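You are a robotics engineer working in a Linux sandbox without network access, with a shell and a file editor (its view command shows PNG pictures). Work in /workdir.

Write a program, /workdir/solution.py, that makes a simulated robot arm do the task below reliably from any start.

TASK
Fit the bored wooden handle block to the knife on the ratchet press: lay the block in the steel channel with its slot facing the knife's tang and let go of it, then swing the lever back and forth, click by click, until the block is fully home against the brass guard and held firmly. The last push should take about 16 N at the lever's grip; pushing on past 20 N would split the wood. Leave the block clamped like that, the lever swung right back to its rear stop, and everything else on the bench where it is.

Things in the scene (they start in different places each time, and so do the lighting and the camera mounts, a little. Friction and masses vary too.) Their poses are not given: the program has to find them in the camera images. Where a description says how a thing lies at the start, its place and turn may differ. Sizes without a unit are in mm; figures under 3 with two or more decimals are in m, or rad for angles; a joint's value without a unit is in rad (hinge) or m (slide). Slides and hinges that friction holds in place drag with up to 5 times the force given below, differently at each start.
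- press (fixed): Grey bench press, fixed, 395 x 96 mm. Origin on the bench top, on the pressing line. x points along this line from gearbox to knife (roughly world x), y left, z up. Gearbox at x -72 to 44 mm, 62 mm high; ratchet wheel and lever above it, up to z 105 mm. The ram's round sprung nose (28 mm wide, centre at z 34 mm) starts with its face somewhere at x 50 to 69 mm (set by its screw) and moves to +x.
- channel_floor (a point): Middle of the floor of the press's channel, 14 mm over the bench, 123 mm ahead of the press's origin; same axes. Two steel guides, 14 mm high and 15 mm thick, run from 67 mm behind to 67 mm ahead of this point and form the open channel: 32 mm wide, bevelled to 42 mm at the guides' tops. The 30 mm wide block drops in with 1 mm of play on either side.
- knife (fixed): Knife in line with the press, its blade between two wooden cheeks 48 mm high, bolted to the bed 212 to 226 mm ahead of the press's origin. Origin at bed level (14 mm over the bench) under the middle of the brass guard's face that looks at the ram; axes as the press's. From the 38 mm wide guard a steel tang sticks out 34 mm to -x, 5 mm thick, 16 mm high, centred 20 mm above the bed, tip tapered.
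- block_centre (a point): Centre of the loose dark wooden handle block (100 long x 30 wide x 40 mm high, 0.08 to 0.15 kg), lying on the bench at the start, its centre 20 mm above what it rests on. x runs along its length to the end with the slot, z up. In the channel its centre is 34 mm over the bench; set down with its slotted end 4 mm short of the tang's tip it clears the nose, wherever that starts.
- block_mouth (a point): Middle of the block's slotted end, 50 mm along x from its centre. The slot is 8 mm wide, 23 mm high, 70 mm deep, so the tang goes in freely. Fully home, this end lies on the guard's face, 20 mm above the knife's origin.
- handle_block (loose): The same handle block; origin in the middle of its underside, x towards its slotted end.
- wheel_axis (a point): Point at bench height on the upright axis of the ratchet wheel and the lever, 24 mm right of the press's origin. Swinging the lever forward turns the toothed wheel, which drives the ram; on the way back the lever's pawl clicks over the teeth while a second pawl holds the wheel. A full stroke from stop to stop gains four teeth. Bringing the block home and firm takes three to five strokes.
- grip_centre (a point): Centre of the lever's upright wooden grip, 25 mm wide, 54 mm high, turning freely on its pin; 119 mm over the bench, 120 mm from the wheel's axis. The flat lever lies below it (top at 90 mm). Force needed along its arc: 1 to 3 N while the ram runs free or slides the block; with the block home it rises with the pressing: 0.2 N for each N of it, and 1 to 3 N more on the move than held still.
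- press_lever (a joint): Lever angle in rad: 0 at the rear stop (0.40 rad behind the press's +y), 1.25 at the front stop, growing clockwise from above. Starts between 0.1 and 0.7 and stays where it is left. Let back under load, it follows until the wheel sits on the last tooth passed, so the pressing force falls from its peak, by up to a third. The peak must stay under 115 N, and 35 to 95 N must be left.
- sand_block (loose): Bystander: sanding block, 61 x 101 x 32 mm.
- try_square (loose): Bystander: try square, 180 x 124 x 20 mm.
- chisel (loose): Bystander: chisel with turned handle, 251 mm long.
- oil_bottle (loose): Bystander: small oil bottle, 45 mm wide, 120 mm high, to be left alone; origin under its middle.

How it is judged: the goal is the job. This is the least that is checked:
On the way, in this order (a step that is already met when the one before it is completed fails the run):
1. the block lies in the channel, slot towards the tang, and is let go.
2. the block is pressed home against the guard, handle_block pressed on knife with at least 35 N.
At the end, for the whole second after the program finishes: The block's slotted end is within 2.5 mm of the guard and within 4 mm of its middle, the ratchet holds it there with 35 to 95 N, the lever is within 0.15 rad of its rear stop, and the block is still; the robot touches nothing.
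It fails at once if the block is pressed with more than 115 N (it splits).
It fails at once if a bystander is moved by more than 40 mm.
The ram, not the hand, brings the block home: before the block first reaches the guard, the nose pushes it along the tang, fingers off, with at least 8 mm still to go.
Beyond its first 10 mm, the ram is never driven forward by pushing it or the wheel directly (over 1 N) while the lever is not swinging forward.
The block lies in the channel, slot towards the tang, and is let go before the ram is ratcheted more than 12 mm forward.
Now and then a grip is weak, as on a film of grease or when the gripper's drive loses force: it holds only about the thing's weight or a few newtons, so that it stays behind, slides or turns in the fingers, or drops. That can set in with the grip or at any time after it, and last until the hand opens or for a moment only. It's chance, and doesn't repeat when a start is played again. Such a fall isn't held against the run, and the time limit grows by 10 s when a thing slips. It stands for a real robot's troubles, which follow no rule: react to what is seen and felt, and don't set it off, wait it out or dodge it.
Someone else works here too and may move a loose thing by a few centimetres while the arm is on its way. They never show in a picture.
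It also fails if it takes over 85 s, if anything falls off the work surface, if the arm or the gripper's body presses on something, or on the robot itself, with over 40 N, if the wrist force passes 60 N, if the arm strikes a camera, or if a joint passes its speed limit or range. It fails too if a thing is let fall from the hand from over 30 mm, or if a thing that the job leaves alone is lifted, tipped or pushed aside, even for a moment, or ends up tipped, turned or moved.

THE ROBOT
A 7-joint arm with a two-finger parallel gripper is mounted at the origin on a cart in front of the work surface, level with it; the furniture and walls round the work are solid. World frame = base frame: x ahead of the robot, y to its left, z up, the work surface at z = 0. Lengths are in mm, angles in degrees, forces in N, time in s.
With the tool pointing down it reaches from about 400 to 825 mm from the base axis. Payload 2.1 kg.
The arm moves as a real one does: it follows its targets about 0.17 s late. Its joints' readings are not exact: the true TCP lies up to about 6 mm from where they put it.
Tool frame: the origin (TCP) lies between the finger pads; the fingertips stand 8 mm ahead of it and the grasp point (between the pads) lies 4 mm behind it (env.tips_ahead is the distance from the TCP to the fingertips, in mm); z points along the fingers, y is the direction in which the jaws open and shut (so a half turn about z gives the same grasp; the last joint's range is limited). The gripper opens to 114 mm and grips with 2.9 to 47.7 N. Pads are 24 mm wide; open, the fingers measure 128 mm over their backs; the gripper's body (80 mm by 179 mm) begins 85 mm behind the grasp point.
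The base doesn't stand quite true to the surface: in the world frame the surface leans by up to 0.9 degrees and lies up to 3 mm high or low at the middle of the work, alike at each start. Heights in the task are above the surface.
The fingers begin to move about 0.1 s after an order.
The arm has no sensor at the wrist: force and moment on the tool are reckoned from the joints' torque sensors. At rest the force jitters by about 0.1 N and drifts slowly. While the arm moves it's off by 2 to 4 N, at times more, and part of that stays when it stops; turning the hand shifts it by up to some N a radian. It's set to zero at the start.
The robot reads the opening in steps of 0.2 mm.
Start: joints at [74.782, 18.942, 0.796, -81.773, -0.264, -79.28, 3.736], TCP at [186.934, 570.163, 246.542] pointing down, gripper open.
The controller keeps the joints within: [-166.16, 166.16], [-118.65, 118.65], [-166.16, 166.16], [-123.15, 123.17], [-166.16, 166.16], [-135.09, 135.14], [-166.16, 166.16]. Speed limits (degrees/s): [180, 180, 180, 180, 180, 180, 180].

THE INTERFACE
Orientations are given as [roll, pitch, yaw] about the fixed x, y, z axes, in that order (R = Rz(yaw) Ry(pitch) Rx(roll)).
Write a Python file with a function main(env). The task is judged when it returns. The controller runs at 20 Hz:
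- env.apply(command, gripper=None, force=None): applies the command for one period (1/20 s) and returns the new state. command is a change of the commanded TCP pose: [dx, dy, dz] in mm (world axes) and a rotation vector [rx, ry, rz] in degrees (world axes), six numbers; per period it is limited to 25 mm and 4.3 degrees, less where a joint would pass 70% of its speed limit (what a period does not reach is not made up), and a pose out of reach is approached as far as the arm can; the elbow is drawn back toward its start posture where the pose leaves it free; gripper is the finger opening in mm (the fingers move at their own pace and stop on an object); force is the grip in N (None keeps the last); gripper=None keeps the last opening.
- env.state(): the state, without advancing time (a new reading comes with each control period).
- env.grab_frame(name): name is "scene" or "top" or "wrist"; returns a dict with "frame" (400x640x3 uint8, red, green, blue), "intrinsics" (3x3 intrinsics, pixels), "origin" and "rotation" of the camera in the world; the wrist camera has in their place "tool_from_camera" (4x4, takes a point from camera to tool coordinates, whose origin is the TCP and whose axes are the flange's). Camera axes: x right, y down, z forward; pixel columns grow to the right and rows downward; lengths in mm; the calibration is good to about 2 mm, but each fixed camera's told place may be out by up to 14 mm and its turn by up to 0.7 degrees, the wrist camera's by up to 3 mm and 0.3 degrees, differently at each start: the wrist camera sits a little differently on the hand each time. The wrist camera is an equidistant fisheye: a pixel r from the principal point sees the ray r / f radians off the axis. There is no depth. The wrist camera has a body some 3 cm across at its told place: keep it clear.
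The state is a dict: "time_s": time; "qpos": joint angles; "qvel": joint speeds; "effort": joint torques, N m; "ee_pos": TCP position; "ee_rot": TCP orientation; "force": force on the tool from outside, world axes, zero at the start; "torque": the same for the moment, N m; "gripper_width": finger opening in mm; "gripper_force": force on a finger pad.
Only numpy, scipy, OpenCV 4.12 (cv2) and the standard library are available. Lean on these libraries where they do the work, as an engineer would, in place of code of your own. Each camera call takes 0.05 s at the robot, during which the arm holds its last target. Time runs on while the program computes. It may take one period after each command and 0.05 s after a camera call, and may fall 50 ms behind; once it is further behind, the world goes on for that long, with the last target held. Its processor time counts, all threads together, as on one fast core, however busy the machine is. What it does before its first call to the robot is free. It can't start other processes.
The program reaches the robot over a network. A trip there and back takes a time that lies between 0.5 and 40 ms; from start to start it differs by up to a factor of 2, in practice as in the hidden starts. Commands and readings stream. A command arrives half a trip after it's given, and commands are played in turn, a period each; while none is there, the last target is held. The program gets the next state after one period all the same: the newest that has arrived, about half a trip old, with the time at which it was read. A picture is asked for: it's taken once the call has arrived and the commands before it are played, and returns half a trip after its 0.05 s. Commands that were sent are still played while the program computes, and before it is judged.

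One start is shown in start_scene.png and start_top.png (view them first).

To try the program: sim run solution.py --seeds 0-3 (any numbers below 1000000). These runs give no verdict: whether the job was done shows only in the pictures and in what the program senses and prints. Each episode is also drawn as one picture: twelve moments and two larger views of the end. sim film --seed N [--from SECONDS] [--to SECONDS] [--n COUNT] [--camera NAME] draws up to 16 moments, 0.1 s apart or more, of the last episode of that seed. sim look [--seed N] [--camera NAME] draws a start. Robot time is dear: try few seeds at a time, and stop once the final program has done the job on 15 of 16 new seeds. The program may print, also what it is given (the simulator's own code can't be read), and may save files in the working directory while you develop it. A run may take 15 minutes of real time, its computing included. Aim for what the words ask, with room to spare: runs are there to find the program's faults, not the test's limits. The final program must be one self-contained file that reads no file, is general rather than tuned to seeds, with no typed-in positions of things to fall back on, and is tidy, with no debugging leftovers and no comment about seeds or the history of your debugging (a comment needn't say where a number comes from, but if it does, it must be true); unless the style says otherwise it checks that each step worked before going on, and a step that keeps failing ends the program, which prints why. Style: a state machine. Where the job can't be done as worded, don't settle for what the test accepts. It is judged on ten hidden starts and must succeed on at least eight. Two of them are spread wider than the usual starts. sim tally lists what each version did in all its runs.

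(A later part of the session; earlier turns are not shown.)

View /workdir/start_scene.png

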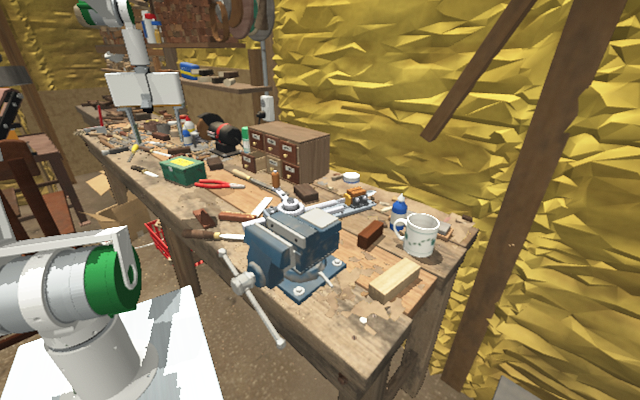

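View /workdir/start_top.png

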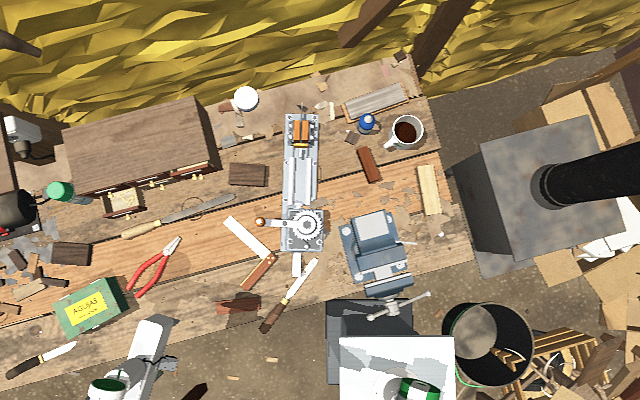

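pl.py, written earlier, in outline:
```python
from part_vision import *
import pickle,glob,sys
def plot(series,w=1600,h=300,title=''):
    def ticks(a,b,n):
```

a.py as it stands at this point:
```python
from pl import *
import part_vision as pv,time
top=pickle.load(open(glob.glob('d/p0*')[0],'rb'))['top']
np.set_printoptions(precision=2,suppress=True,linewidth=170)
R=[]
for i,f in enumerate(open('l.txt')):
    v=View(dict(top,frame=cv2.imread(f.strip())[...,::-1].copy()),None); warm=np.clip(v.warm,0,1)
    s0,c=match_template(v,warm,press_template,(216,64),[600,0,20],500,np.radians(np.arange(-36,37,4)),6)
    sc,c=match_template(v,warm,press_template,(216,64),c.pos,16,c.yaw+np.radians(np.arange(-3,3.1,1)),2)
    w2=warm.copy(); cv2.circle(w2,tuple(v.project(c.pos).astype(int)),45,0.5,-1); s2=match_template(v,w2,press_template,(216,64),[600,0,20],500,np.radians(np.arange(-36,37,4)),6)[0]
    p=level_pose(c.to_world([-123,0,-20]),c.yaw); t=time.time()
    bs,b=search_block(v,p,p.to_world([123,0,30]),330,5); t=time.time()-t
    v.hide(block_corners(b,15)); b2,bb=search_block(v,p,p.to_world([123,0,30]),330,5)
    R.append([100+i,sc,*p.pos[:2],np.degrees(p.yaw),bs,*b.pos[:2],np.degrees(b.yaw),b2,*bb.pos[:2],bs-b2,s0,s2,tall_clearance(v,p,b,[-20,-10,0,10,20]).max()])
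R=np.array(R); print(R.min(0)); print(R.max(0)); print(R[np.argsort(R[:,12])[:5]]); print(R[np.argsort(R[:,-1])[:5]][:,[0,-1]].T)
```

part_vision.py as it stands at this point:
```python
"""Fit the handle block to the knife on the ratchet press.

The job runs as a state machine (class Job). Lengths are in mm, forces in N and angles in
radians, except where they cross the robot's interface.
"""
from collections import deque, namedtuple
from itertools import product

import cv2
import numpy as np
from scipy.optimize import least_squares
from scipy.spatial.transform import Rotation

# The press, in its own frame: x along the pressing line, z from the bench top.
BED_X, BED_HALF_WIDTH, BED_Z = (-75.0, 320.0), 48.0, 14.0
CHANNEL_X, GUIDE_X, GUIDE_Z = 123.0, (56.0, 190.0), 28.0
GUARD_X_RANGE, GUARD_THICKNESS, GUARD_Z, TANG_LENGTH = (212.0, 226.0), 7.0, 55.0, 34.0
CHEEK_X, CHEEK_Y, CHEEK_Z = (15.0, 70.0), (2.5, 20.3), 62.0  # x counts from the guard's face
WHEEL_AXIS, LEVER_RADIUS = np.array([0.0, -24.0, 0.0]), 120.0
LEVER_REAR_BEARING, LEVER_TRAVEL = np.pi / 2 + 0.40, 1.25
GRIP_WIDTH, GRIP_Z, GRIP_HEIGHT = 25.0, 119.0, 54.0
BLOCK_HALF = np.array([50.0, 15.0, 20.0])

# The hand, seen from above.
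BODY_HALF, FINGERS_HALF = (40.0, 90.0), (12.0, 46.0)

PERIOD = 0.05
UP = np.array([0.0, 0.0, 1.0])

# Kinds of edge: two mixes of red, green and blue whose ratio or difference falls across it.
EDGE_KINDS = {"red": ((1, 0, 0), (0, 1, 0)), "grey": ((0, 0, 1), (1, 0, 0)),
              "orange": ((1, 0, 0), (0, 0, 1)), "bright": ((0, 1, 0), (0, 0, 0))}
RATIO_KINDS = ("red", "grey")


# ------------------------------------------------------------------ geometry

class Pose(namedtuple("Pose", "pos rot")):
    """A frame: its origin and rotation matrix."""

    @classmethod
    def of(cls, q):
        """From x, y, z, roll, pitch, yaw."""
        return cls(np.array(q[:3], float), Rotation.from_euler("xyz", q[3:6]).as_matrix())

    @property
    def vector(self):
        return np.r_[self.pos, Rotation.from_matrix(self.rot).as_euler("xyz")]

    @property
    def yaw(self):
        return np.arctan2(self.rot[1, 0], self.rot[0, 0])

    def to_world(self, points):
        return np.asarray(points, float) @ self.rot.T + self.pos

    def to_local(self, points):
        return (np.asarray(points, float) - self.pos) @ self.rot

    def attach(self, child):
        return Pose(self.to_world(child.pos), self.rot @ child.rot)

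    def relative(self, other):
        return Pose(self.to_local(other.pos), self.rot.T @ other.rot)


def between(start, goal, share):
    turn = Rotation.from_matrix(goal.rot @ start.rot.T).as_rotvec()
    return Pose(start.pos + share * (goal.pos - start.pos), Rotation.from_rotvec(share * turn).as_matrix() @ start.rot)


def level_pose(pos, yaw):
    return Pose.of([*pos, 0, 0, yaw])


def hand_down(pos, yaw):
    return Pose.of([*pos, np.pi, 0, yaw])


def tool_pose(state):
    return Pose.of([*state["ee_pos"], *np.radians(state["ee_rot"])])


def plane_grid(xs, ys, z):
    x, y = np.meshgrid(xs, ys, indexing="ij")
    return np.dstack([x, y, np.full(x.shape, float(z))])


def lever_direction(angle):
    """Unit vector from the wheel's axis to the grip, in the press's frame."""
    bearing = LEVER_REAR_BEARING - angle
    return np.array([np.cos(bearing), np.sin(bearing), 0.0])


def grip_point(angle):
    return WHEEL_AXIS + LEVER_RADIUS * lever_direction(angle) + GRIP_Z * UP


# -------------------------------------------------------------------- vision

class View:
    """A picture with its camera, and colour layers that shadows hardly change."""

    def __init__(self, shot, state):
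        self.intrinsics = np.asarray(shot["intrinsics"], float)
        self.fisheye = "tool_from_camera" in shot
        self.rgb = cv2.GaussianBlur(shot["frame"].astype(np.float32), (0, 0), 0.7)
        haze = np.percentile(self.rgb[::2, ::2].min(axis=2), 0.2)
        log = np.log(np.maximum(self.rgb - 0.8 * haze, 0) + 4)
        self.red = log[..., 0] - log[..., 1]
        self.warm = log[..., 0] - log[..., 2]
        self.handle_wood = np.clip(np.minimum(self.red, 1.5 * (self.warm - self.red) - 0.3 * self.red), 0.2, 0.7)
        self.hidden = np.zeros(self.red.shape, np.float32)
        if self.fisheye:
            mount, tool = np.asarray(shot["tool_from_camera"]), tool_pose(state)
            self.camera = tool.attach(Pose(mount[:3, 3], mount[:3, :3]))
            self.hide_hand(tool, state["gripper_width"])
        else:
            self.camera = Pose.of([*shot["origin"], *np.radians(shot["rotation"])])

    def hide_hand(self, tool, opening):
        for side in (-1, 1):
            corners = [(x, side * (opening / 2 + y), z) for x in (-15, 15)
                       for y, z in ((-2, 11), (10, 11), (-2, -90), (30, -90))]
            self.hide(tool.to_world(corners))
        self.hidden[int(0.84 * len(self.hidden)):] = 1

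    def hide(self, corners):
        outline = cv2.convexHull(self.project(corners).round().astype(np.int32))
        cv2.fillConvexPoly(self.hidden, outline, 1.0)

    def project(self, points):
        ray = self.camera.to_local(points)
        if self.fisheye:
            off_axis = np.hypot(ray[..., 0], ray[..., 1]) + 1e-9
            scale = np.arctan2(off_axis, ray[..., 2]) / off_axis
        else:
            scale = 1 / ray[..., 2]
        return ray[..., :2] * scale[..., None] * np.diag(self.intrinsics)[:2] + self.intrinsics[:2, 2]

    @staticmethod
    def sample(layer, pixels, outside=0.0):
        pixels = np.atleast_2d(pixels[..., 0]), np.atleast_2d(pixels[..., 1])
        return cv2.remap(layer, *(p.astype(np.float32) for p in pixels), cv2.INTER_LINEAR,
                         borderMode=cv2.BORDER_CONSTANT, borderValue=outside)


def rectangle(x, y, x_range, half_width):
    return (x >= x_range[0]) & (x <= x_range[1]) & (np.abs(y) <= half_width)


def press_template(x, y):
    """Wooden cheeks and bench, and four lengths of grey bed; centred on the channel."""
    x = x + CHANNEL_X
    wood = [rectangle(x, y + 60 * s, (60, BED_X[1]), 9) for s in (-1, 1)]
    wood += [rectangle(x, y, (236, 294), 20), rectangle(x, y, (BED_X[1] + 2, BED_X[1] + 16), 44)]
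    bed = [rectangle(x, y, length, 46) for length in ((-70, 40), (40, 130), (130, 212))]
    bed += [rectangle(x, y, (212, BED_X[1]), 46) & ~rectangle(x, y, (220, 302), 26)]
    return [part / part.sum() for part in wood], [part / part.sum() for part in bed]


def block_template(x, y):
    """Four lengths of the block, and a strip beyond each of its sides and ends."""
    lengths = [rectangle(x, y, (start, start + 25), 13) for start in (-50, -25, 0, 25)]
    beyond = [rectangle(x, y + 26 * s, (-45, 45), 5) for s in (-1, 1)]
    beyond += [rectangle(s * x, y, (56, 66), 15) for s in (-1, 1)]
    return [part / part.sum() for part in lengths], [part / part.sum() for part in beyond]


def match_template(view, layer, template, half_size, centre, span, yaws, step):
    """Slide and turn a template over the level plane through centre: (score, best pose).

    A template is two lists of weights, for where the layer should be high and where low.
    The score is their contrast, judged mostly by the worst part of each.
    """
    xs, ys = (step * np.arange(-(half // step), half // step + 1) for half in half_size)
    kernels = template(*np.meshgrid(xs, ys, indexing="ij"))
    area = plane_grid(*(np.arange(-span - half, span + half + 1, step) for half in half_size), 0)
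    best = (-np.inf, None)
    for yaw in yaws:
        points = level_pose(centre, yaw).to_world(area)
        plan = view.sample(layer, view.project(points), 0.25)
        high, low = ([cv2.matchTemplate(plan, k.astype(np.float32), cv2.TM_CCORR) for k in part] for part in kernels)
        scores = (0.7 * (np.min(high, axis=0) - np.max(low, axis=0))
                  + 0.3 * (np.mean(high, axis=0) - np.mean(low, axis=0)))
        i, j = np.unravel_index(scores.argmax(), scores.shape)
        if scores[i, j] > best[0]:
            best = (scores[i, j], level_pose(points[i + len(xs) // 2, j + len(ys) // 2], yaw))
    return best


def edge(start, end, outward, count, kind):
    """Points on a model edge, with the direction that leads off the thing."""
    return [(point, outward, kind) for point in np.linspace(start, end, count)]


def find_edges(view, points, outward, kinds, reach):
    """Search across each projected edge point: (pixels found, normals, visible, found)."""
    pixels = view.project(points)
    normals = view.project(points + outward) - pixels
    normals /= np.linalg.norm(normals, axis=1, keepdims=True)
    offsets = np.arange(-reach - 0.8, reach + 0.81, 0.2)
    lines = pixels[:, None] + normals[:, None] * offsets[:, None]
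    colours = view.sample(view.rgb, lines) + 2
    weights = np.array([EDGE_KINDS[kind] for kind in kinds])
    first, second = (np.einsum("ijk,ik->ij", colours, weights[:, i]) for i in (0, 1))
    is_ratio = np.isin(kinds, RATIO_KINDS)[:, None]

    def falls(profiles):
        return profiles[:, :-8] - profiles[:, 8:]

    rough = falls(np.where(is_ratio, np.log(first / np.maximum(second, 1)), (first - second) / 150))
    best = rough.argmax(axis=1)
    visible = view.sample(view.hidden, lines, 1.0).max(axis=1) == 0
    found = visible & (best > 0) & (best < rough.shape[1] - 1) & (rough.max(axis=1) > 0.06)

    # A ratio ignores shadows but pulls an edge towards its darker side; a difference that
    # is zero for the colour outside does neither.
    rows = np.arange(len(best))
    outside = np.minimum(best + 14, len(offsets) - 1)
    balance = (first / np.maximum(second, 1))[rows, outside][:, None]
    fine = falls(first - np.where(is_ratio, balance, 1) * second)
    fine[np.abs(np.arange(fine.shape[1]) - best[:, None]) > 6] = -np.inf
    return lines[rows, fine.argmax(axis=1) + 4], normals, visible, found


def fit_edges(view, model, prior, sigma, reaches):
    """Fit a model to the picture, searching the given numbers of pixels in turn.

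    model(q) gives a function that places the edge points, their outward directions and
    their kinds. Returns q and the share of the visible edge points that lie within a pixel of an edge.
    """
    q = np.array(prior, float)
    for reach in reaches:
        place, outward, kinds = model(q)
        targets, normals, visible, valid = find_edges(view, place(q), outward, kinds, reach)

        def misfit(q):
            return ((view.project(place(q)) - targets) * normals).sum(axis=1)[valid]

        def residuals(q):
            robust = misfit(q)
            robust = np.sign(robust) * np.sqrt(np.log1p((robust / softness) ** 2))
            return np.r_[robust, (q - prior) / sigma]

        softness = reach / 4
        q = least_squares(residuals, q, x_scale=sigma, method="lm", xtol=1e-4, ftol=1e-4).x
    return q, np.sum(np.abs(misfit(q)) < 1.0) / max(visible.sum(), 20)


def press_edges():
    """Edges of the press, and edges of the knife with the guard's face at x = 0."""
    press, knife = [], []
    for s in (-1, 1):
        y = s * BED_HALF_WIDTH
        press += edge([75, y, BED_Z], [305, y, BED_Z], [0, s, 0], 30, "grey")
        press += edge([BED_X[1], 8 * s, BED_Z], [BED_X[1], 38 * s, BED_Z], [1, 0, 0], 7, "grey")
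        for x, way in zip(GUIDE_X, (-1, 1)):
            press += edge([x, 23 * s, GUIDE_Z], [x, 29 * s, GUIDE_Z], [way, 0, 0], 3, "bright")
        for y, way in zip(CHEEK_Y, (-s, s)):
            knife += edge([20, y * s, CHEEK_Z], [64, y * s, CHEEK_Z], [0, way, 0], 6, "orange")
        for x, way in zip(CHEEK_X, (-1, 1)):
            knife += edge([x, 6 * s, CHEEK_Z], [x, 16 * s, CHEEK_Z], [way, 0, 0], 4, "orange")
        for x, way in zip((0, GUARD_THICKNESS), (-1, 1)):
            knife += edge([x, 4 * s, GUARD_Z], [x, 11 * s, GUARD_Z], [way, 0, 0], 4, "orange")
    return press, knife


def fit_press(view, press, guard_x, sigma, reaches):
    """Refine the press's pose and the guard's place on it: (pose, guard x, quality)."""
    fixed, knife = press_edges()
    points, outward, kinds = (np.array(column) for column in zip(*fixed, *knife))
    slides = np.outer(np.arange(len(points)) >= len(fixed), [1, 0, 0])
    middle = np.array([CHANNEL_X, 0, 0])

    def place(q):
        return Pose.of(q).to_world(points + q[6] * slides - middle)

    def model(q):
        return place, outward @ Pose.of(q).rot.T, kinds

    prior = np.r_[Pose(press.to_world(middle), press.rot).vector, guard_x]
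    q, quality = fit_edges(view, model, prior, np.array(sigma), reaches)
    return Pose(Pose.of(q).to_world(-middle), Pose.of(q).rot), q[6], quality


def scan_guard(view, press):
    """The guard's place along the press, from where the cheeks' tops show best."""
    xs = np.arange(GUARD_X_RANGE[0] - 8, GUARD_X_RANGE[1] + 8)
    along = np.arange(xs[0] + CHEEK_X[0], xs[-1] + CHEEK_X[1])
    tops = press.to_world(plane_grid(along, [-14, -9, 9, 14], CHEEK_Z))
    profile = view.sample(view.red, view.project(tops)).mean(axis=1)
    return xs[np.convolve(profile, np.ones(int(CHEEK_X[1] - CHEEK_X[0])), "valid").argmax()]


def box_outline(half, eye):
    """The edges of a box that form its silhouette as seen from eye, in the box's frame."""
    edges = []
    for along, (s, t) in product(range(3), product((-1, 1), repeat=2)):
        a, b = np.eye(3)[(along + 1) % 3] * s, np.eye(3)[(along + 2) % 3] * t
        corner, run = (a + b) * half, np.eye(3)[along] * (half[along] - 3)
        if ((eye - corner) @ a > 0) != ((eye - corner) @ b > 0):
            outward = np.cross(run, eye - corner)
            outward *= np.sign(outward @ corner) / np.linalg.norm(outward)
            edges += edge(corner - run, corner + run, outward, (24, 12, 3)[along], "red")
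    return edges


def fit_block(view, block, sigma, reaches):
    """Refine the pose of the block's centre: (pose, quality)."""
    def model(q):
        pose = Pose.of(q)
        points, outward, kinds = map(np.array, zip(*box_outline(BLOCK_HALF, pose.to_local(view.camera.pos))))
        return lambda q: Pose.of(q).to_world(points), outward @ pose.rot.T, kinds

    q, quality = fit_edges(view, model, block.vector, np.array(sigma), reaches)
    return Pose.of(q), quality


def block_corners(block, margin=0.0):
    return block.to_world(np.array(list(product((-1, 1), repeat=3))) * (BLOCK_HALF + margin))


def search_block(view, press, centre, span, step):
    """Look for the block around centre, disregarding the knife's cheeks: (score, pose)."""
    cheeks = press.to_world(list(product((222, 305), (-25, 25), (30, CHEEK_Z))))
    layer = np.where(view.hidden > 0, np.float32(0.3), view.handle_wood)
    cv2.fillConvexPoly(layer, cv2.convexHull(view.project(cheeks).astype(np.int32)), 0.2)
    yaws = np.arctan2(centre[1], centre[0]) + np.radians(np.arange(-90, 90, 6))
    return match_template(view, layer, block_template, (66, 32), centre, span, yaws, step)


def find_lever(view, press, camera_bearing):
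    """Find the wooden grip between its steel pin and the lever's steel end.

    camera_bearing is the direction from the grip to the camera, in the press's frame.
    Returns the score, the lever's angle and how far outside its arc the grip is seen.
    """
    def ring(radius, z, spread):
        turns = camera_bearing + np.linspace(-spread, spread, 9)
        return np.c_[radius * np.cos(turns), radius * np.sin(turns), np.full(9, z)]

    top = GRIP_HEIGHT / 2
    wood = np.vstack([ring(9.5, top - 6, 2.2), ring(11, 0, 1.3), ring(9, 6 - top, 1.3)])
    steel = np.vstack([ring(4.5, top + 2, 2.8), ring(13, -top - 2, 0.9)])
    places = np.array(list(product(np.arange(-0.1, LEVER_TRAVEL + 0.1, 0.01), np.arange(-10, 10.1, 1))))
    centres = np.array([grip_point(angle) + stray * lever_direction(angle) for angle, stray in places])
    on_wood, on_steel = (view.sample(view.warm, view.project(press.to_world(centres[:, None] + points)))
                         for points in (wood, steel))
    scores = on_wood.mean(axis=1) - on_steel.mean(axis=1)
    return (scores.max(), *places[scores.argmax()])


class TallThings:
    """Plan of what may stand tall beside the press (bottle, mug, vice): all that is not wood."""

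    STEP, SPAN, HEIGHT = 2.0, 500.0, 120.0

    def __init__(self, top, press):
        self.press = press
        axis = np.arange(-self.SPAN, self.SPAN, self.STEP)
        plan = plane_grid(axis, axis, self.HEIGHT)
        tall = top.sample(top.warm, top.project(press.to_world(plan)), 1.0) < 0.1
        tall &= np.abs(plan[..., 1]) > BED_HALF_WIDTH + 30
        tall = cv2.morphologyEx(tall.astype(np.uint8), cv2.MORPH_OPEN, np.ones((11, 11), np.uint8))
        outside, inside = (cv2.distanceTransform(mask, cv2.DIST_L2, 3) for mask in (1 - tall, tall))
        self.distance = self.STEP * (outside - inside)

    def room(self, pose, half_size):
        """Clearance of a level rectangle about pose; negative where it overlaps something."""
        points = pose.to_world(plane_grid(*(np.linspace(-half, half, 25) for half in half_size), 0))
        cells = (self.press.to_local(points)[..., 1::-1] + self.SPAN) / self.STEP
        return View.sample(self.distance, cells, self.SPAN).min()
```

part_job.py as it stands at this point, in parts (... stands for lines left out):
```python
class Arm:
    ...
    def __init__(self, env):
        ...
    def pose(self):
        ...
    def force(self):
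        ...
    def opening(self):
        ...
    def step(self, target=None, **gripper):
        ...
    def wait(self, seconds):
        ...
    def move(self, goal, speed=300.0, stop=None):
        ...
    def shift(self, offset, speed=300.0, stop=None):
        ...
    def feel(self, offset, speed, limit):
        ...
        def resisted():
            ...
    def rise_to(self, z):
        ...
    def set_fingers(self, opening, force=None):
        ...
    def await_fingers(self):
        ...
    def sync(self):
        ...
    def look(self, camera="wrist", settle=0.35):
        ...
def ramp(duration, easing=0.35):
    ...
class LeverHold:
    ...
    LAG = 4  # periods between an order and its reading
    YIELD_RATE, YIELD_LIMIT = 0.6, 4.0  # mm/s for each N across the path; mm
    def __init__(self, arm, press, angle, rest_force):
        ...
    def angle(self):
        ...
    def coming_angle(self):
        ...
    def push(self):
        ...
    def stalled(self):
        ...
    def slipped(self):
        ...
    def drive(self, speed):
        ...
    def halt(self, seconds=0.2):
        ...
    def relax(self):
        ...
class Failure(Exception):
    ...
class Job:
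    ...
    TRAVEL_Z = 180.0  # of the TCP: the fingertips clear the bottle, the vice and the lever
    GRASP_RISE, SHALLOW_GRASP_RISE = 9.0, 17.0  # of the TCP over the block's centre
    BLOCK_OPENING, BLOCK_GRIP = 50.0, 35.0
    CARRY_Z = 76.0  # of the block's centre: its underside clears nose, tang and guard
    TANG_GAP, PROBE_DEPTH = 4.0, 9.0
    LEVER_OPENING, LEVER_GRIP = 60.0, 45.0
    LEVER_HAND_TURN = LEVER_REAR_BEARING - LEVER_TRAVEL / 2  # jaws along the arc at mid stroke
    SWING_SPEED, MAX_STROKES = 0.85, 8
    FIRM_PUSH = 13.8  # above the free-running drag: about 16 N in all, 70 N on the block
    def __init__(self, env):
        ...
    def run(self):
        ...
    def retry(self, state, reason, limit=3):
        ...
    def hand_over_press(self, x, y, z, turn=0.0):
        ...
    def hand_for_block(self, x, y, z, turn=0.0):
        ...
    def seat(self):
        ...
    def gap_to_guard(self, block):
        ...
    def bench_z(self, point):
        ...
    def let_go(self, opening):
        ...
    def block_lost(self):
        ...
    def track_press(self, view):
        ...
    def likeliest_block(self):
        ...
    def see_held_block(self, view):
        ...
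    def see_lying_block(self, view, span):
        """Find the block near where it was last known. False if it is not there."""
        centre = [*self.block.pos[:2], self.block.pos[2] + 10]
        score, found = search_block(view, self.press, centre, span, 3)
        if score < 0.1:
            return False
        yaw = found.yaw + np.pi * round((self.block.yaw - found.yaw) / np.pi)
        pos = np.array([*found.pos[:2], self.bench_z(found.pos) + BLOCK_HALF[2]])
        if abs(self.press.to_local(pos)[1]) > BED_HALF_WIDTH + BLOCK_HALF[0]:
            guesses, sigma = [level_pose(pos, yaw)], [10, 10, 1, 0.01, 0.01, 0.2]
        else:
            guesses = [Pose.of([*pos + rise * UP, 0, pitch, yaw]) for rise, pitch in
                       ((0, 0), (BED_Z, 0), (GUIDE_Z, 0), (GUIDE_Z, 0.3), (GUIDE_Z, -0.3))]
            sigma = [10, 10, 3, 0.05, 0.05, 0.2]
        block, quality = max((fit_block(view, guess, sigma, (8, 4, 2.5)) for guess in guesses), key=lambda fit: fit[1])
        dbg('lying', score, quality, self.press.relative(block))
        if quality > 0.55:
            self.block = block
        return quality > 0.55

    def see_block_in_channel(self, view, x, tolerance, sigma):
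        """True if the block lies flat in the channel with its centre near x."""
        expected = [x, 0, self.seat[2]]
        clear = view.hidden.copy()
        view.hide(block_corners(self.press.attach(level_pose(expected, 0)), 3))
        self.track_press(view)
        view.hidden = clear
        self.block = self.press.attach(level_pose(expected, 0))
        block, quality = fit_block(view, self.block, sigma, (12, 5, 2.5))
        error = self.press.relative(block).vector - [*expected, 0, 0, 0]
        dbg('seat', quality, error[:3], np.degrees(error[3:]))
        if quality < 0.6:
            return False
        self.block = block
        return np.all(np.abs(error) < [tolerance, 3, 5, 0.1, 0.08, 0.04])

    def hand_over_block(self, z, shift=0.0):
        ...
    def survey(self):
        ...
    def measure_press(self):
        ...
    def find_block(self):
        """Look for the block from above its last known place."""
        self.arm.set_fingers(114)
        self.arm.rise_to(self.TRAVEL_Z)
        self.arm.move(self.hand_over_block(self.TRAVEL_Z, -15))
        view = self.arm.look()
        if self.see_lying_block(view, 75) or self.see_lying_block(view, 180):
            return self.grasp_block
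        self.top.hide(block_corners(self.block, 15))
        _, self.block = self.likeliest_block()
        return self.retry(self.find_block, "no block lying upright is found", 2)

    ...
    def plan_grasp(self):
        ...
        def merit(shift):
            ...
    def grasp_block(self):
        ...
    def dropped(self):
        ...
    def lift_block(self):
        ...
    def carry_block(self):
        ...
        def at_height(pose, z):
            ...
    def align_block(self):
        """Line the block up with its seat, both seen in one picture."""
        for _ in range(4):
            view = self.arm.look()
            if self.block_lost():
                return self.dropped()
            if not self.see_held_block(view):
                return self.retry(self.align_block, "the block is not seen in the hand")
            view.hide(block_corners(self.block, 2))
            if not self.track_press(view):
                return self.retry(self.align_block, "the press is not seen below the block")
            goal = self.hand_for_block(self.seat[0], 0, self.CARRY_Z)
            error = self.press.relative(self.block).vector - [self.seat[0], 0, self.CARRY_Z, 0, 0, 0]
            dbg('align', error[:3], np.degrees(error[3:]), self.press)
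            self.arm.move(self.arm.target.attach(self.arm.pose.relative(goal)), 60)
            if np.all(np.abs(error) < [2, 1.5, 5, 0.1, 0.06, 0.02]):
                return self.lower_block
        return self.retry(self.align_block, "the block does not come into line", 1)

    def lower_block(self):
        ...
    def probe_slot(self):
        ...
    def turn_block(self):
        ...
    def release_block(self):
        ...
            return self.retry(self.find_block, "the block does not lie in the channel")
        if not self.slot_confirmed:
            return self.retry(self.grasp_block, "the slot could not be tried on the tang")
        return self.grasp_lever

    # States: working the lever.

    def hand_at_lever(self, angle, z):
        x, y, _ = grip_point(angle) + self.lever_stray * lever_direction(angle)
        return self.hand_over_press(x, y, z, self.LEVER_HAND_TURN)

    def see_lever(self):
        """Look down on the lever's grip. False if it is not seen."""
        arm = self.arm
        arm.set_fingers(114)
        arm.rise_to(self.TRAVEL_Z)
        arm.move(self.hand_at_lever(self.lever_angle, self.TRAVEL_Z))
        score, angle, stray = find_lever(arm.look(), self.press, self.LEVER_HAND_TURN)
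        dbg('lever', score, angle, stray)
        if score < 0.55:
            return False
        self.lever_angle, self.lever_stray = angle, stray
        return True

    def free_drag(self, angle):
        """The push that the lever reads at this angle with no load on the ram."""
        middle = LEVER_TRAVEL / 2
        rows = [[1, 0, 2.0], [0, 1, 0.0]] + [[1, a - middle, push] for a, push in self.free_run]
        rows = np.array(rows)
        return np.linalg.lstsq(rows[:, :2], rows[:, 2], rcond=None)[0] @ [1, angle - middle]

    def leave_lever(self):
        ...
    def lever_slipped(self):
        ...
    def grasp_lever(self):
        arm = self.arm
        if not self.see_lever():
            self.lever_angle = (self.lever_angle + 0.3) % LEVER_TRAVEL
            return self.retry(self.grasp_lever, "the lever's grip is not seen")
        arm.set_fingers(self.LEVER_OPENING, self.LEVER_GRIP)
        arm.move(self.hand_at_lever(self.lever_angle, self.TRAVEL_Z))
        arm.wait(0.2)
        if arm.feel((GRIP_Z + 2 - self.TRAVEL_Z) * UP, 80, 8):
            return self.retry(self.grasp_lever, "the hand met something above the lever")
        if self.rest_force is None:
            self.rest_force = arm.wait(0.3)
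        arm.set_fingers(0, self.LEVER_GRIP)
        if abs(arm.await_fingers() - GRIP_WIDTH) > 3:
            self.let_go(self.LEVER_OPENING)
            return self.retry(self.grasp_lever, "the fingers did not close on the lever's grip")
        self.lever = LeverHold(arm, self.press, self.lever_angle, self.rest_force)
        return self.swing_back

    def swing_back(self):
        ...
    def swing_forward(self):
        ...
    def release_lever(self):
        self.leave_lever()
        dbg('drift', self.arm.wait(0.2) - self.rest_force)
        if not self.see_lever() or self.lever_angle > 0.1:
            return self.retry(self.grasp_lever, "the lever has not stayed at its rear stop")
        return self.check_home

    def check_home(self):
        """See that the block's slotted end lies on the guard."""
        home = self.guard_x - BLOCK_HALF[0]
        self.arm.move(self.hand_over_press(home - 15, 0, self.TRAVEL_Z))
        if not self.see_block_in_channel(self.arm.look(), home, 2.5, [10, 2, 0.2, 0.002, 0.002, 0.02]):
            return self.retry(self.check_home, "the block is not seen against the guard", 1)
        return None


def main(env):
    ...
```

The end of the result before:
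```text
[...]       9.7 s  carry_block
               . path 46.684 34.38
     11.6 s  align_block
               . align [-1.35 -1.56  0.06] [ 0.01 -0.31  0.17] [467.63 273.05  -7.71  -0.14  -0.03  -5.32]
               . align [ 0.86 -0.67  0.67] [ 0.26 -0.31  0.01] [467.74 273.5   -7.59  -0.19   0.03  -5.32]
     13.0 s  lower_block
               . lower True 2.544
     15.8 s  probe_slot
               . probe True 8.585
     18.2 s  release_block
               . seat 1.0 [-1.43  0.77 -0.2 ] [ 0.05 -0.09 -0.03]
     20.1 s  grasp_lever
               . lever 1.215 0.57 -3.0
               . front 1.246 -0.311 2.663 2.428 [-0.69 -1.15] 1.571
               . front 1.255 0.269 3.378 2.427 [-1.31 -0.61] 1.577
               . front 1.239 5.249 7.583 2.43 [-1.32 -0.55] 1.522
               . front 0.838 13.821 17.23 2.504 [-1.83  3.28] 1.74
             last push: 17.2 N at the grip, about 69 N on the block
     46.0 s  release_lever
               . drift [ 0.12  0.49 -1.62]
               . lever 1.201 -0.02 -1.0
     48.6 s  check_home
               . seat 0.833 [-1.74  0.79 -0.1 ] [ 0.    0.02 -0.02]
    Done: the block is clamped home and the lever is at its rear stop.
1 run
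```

```bash
cd /workdir; cat > a.py <<'E'
from pl import *
fs=sorted(glob.glob('d/r_*'))[-3:]
o=pickle.load(open(fs[0],'rb')); o2=pickle.load(open(fs[1],'rb')); o3=pickle.load(open(fs[2],'rb'))
L=[fr for fr in o['frames'] if fr[2]['ee_rot'][2]>60 and fr[2]['ee_pos'][2]>170 and fr[0]=='wrist']
im=[o['frames'][3],o['frames'][4],L[0],L[-1],o2['frames'][-1],o3['frames'][-1]]
im=[f[1]['frame'][...,::-1] for f in im]
cv2.imwrite('m.png',np.vstack([np.hstack(im[:3]),np.hstack(im[3:])]))
S=o['states']; T=np.array([s[0]['time_s'] for s in S]); P=np.array([s[0]['ee_pos'] for s in S]);C=np.cumsum([s[1][:3] for s in S],0); m=(T>11)&(T<16); i=np.where(m)[0][-1]
cv2.imwrite('m2.png',plot([(T[m],(P-P[i])[m,k]) for k in (0,1)]+[(T[m],np.clip((C-C[i])[m,k],-8,8)) for k in (0,1)],h=500,title='x,y meas; x,y cmd')) if 0 else None
for s,c in list(zip(S,C))[np.where(T>11.2)[0][0]:np.where(T>14.7)[0][0]:2]: print(round(s[0]['time_s'],2),(s[0]['ee_pos']-P[i])[:2].round(1),(c-C[i])[:2].round(1))
E
python3 a.py
```

View /workdir/m.png

```text
11.22 [ -1.5 -25.6] [-2.5 -2.4]
11.32 [-3.1 -9.3] [-2.5 -1.1]
11.42 [-3.2 -3.4] [-2.5 -1.1]
11.52 [-3.1 -2.2] [-2.5 -1.1]
11.62 [-3.3 -1.2] [-2.5 -1.1]
11.79 [-3.1 -0.8] [-2.5 -1.1]
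11.89 [-3. -1.] [-0.5 -0.5]
11.99 [-1.9 -0.8] [ 0.3 -0.3]
12.09 [-0.4 -0.9] [ 0.3 -0.3]
12.19 [ 0.5 -1.7] [ 0.3 -0.3]
12.29 [ 1.  -2.4] [ 0.3 -0.3]
12.47 [ 0.4 -0.8] [ 0.2 -0.3]
12.57 [ 0.2 -0.3] [-0.7  0.9]
12.68 [0.1 0.2] [-1.1  1.4]
12.78 [0.1 1. ] [-1.1  1.4]
12.88 [0.  1.9] [-1.1  1.4]
12.97 [-0.7  2.3] [-1.1  1.4]
13.16 [-1.5  2.5] [-1.   1.3]
13.26 [-1.6  2.4] [-0.8 -0.1]
13.36 [-1.5  1.8] [-0.6 -0.7]
13.46 [-1.   0.2] [-0.6 -0.7]
13.56 [-0.7 -0.8] [-0.6 -0.7]
13.66 [-0.5 -1.3] [-0.6 -0.7]
13.84 [-0.5 -1.2] [-0.7 -0.7]
13.94 [-0.6 -1. ] [-0.8  0.4]
14.04 [-0.8 -0.5] [-0.9  0.9]
14.14 [-1.1  0.3] [-0.9  0.9]
14.24 [-1.5  0.7] [-0.9  0.9]
14.34 [-1.7  1. ] [-0.9  0.9]
14.53 [-1.6  1. ] [-0.9  0.9]
14.62 [-1.5  0.8] [-0.1  0.3]
```

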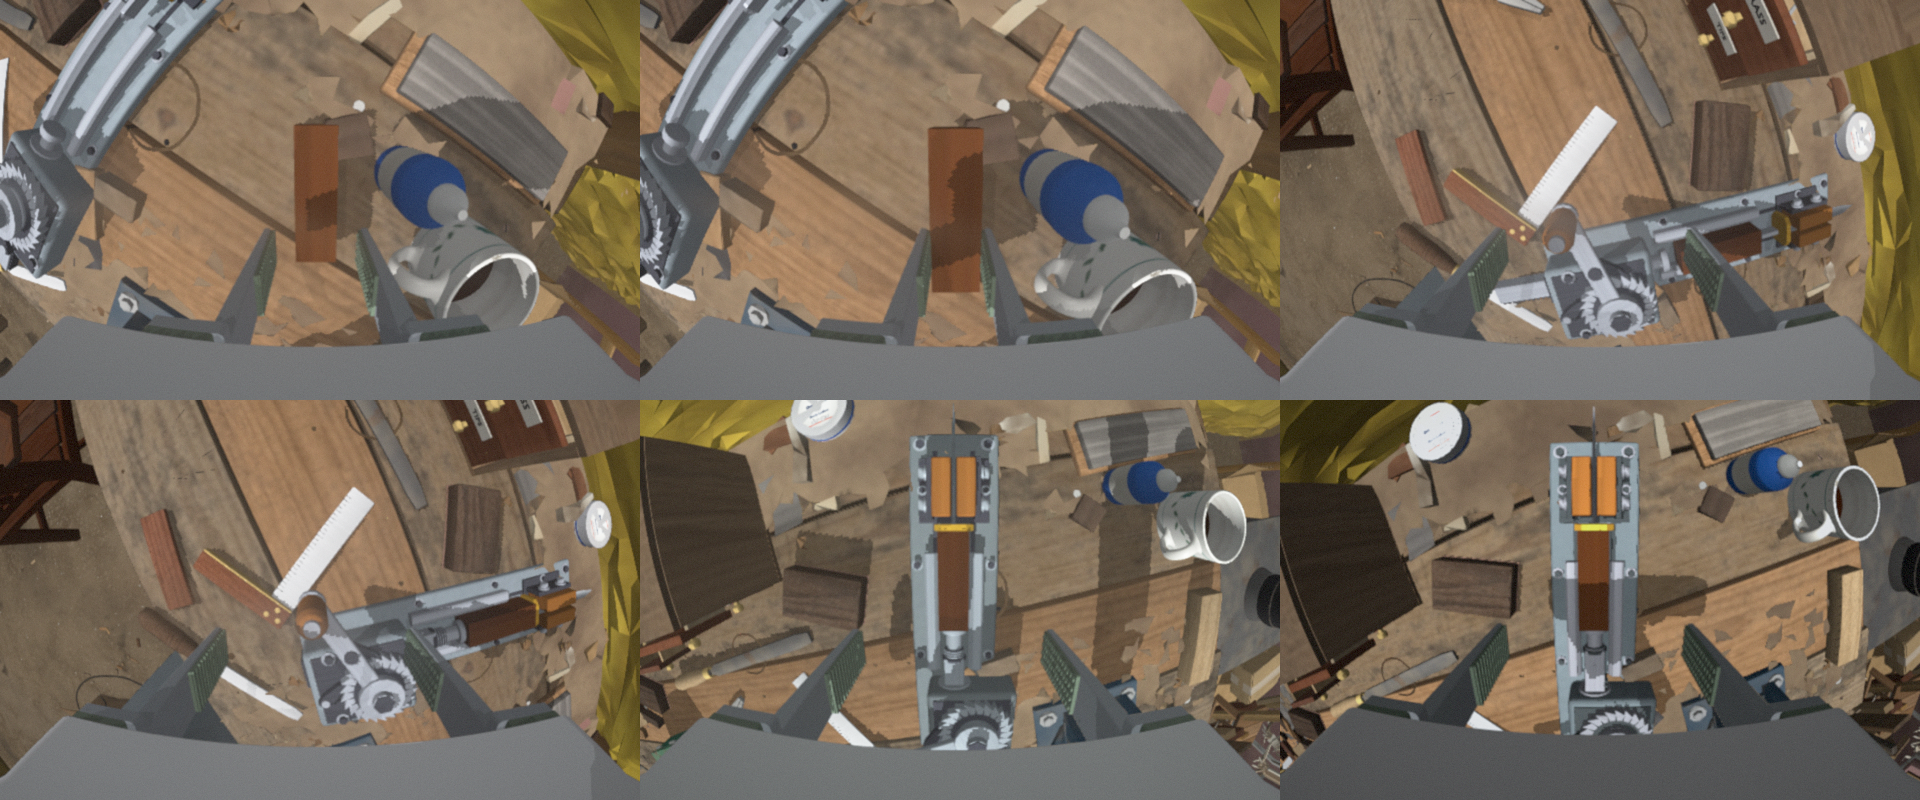

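```bash
cd /workdir; python3 - <<'E'
s=open('part_vision.py').read()
def rep(a,b):
    global s
    assert s.count(a)==1,(s.count(a),a)
    s=s.replace(a,b)
rep('''def find_lever(view, press, camera_bearing):
    """Find the wooden grip between its steel pin and the lever's steel end.

    camera_bearing is the direction from the grip to the camera, in the press's frame.
    Returns the score, the lever's angle and how far outside its arc the grip is seen.
    """''','''def grip_evidence(view, press, places, camera_bearing):
    """How well a wooden grip, between its steel pin and the lever's end, shows at each place.

    A place is a lever angle and a distance outside the grip's arc. camera_bearing is the
    direction from the grip to the camera, in the press's frame.
    """''')
rep('''    places = np.array(list(product(np.arange(-0.1, LEVER_TRAVEL + 0.1, 0.01), np.arange(-10, 10.1, 1))))
''','')
rep('''    scores = on_wood.mean(axis=1) - on_steel.mean(axis=1)
    return (scores.max(), *places[scores.argmax()])''','''    return on_wood.mean(axis=1) - on_steel.mean(axis=1)''')
rep('''        y = s * BED_HALF_WIDTH
''','''        y = s * (BED_HALF_WIDTH - 0.35)  # the picture shows the bed a trifle narrow
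''')
open('part_vision.py','w').write(s)
s=open('part_job.py').read()
a=s.index('    def hand_at_lever'); b=s.index('    def free_drag')
s=s[:a]+'''    def hand_at_lever(self, outward=0.0, forward=0.0):
        """Above the grip's last known place, or the given distances off it."""
        angle = self.lever_angle + forward / LEVER_RADIUS
        x, y, _ = grip_point(angle) + (self.lever_stray + outward) * lever_direction(angle)
        return self.hand_over_press(x, y, self.TRAVEL_Z, self.LEVER_HAND_TURN)

    def see_lever(self):
        """Look down on the grip, from more than one spot if need be. False if it is not seen."""
        arm = self.arm
        arm.set_fingers(114)
        arm.rise_to(self.TRAVEL_Z)
        places = np.array(list(product(np.arange(-0.1, LEVER_TRAVEL + 0.1, 0.01), np.arange(-10, 10.1, 1))))
        evidence = np.zeros(len(places))
        for spot in ((0, 0), (-35, 0), (-35, 40), (-35, -40)):
            arm.move(self.hand_at_lever(*spot))
            evidence += grip_evidence(arm.look(), self.press, places, self.LEVER_HAND_TURN)
            angle, stray = places[evidence.argmax()]
            dbg('lever', evidence.max(), evidence[np.abs(places[:, 0] - angle) > 0.25].max(), angle, stray)
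            if evidence.max() - evidence[np.abs(places[:, 0] - angle) > 0.25].max() > 0.35:
                self.lever_angle, self.lever_stray = angle, stray
                return True
        return False

'''+s[b:]
rep('''            self.lever_angle = (self.lever_angle + 0.3) % LEVER_TRAVEL
            return self.retry(self.grasp_lever, "the lever's grip is not seen")''','''            return self.retry(self.grasp_lever, "the lever's grip is not seen", 1)''')
rep('arm.move(self.hand_at_lever(self.lever_angle, self.TRAVEL_Z))','arm.move(self.hand_at_lever())')
rep('''if not self.see_lever() or self.lever_angle > 0.1:''','''if self.see_lever() and self.lever_angle > 0.1:''')
rep('''            self.arm.move(self.arm.target.attach(self.arm.pose.relative(goal)), 60)
            if np.all(np.abs(error) < [2, 1.5, 5, 0.1, 0.06, 0.02]):''','''            corrected = self.arm.target.attach(self.arm.pose.relative(goal))
            self.arm.move(between(self.arm.target, corrected, 0.7), 60)  # small moves overshoot
            if np.all(np.abs(error) < [2.2, 2.5, 5, 0.1, 0.06, 0.02]):''')
rep('''        self.arm.move(self.hand_over_block(self.TRAVEL_Z, -15))
        view = self.arm.look()
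        if self.see_lying_block(view, 75) or self.see_lying_block(view, 180):
            return self.grasp_block
''','''        for shift, span in ((-15, 75), (-70, 75), (-15, 180)):
            self.arm.move(self.hand_over_block(self.TRAVEL_Z, shift))
            if self.see_lying_block(self.arm.look(), span):
                return self.grasp_block
''')
rep('''        if score < 0.1:
            return False''','''        if score < 0.05:
            return False''')
rep('[10, 2, 0.2, 0.002, 0.002, 0.02]','[10, 2, 0.7, 0.002, 0.002, 0.02]')
rep('''        if quality < 0.6:
            return False
        self.block = block''','''        if quality < 0.55:
            return False
        self.block = block''')
open('part_job.py','w').write(s)
E
cat > a.py <<'E'
from pl import *
np.set_printoptions(precision=2,suppress=True,linewidth=170)
places = np.array(list(product(np.arange(-0.1, LEVER_TRAVEL + 0.1, 0.01), np.arange(-10, 10.1, 1))))
for f in sorted(glob.glob('d/r_*'))[3:]:
  o=pickle.load(open(f,'rb')); press=Pose.of(o['log'][0][2]); v=View(*o['frames'][1][1:])
  p,g,q=fit_press(v,press,scan_guard(v,press),[10,10,4,.01,.01,.05,10],(7,4,2.5)); print(p.pos[2].round(1),round(g,1),end=' ')
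  for fr in o['frames']:
    if fr[2]['ee_rot'][2]>60 and fr[2]['ee_pos'][2]>170 and fr[0]=='wrist':
      e=grip_evidence(View(*fr[1:]),press,places,1.35); a=places[e.argmax(),0]; print('%.2f'%(e.max()-e[abs(places[:,0]-a)>.25].max()),end=' ')
  v=View(*o['frames'][-1][1:]); p,_,_=fit_press(v,p,g,[2,2,1,.003,.003,.005,.02],(5,2.5)); b,q=fit_block(v,p.attach(level_pose([g-50,0,34],0)),[10,2,.7,.002,.002,.02],(12,5,2.5)); print(p.relative(b).pos-[g-50,0,34],round(q,2))
E
python3 a.py
```

```text
1.1 216.1 0.57 0.67 [-1.44 -0.58 -1.41] 0.9
1.5 217.2 0.62 0.68 [-0.69  0.64 -1.55] 0.99
-0.7 216.1 0.64 0.62 [-1.3  -0.54 -1.36] 0.85
-3.4 224.7 0.51 0.57 [-1.28  0.87 -1.22] 0.95
1.0 214.7 0.09 0.04 0.24 0.30 0.29 0.30 [ 1.77 -1.75 -0.35] 0.54
0.9 213.5 0.60 0.69 [ 6.91  0.35 -0.03] 0.82
-5.3 223.8 0.64 0.76 [-1.66  0.86 -1.31] 0.83
```

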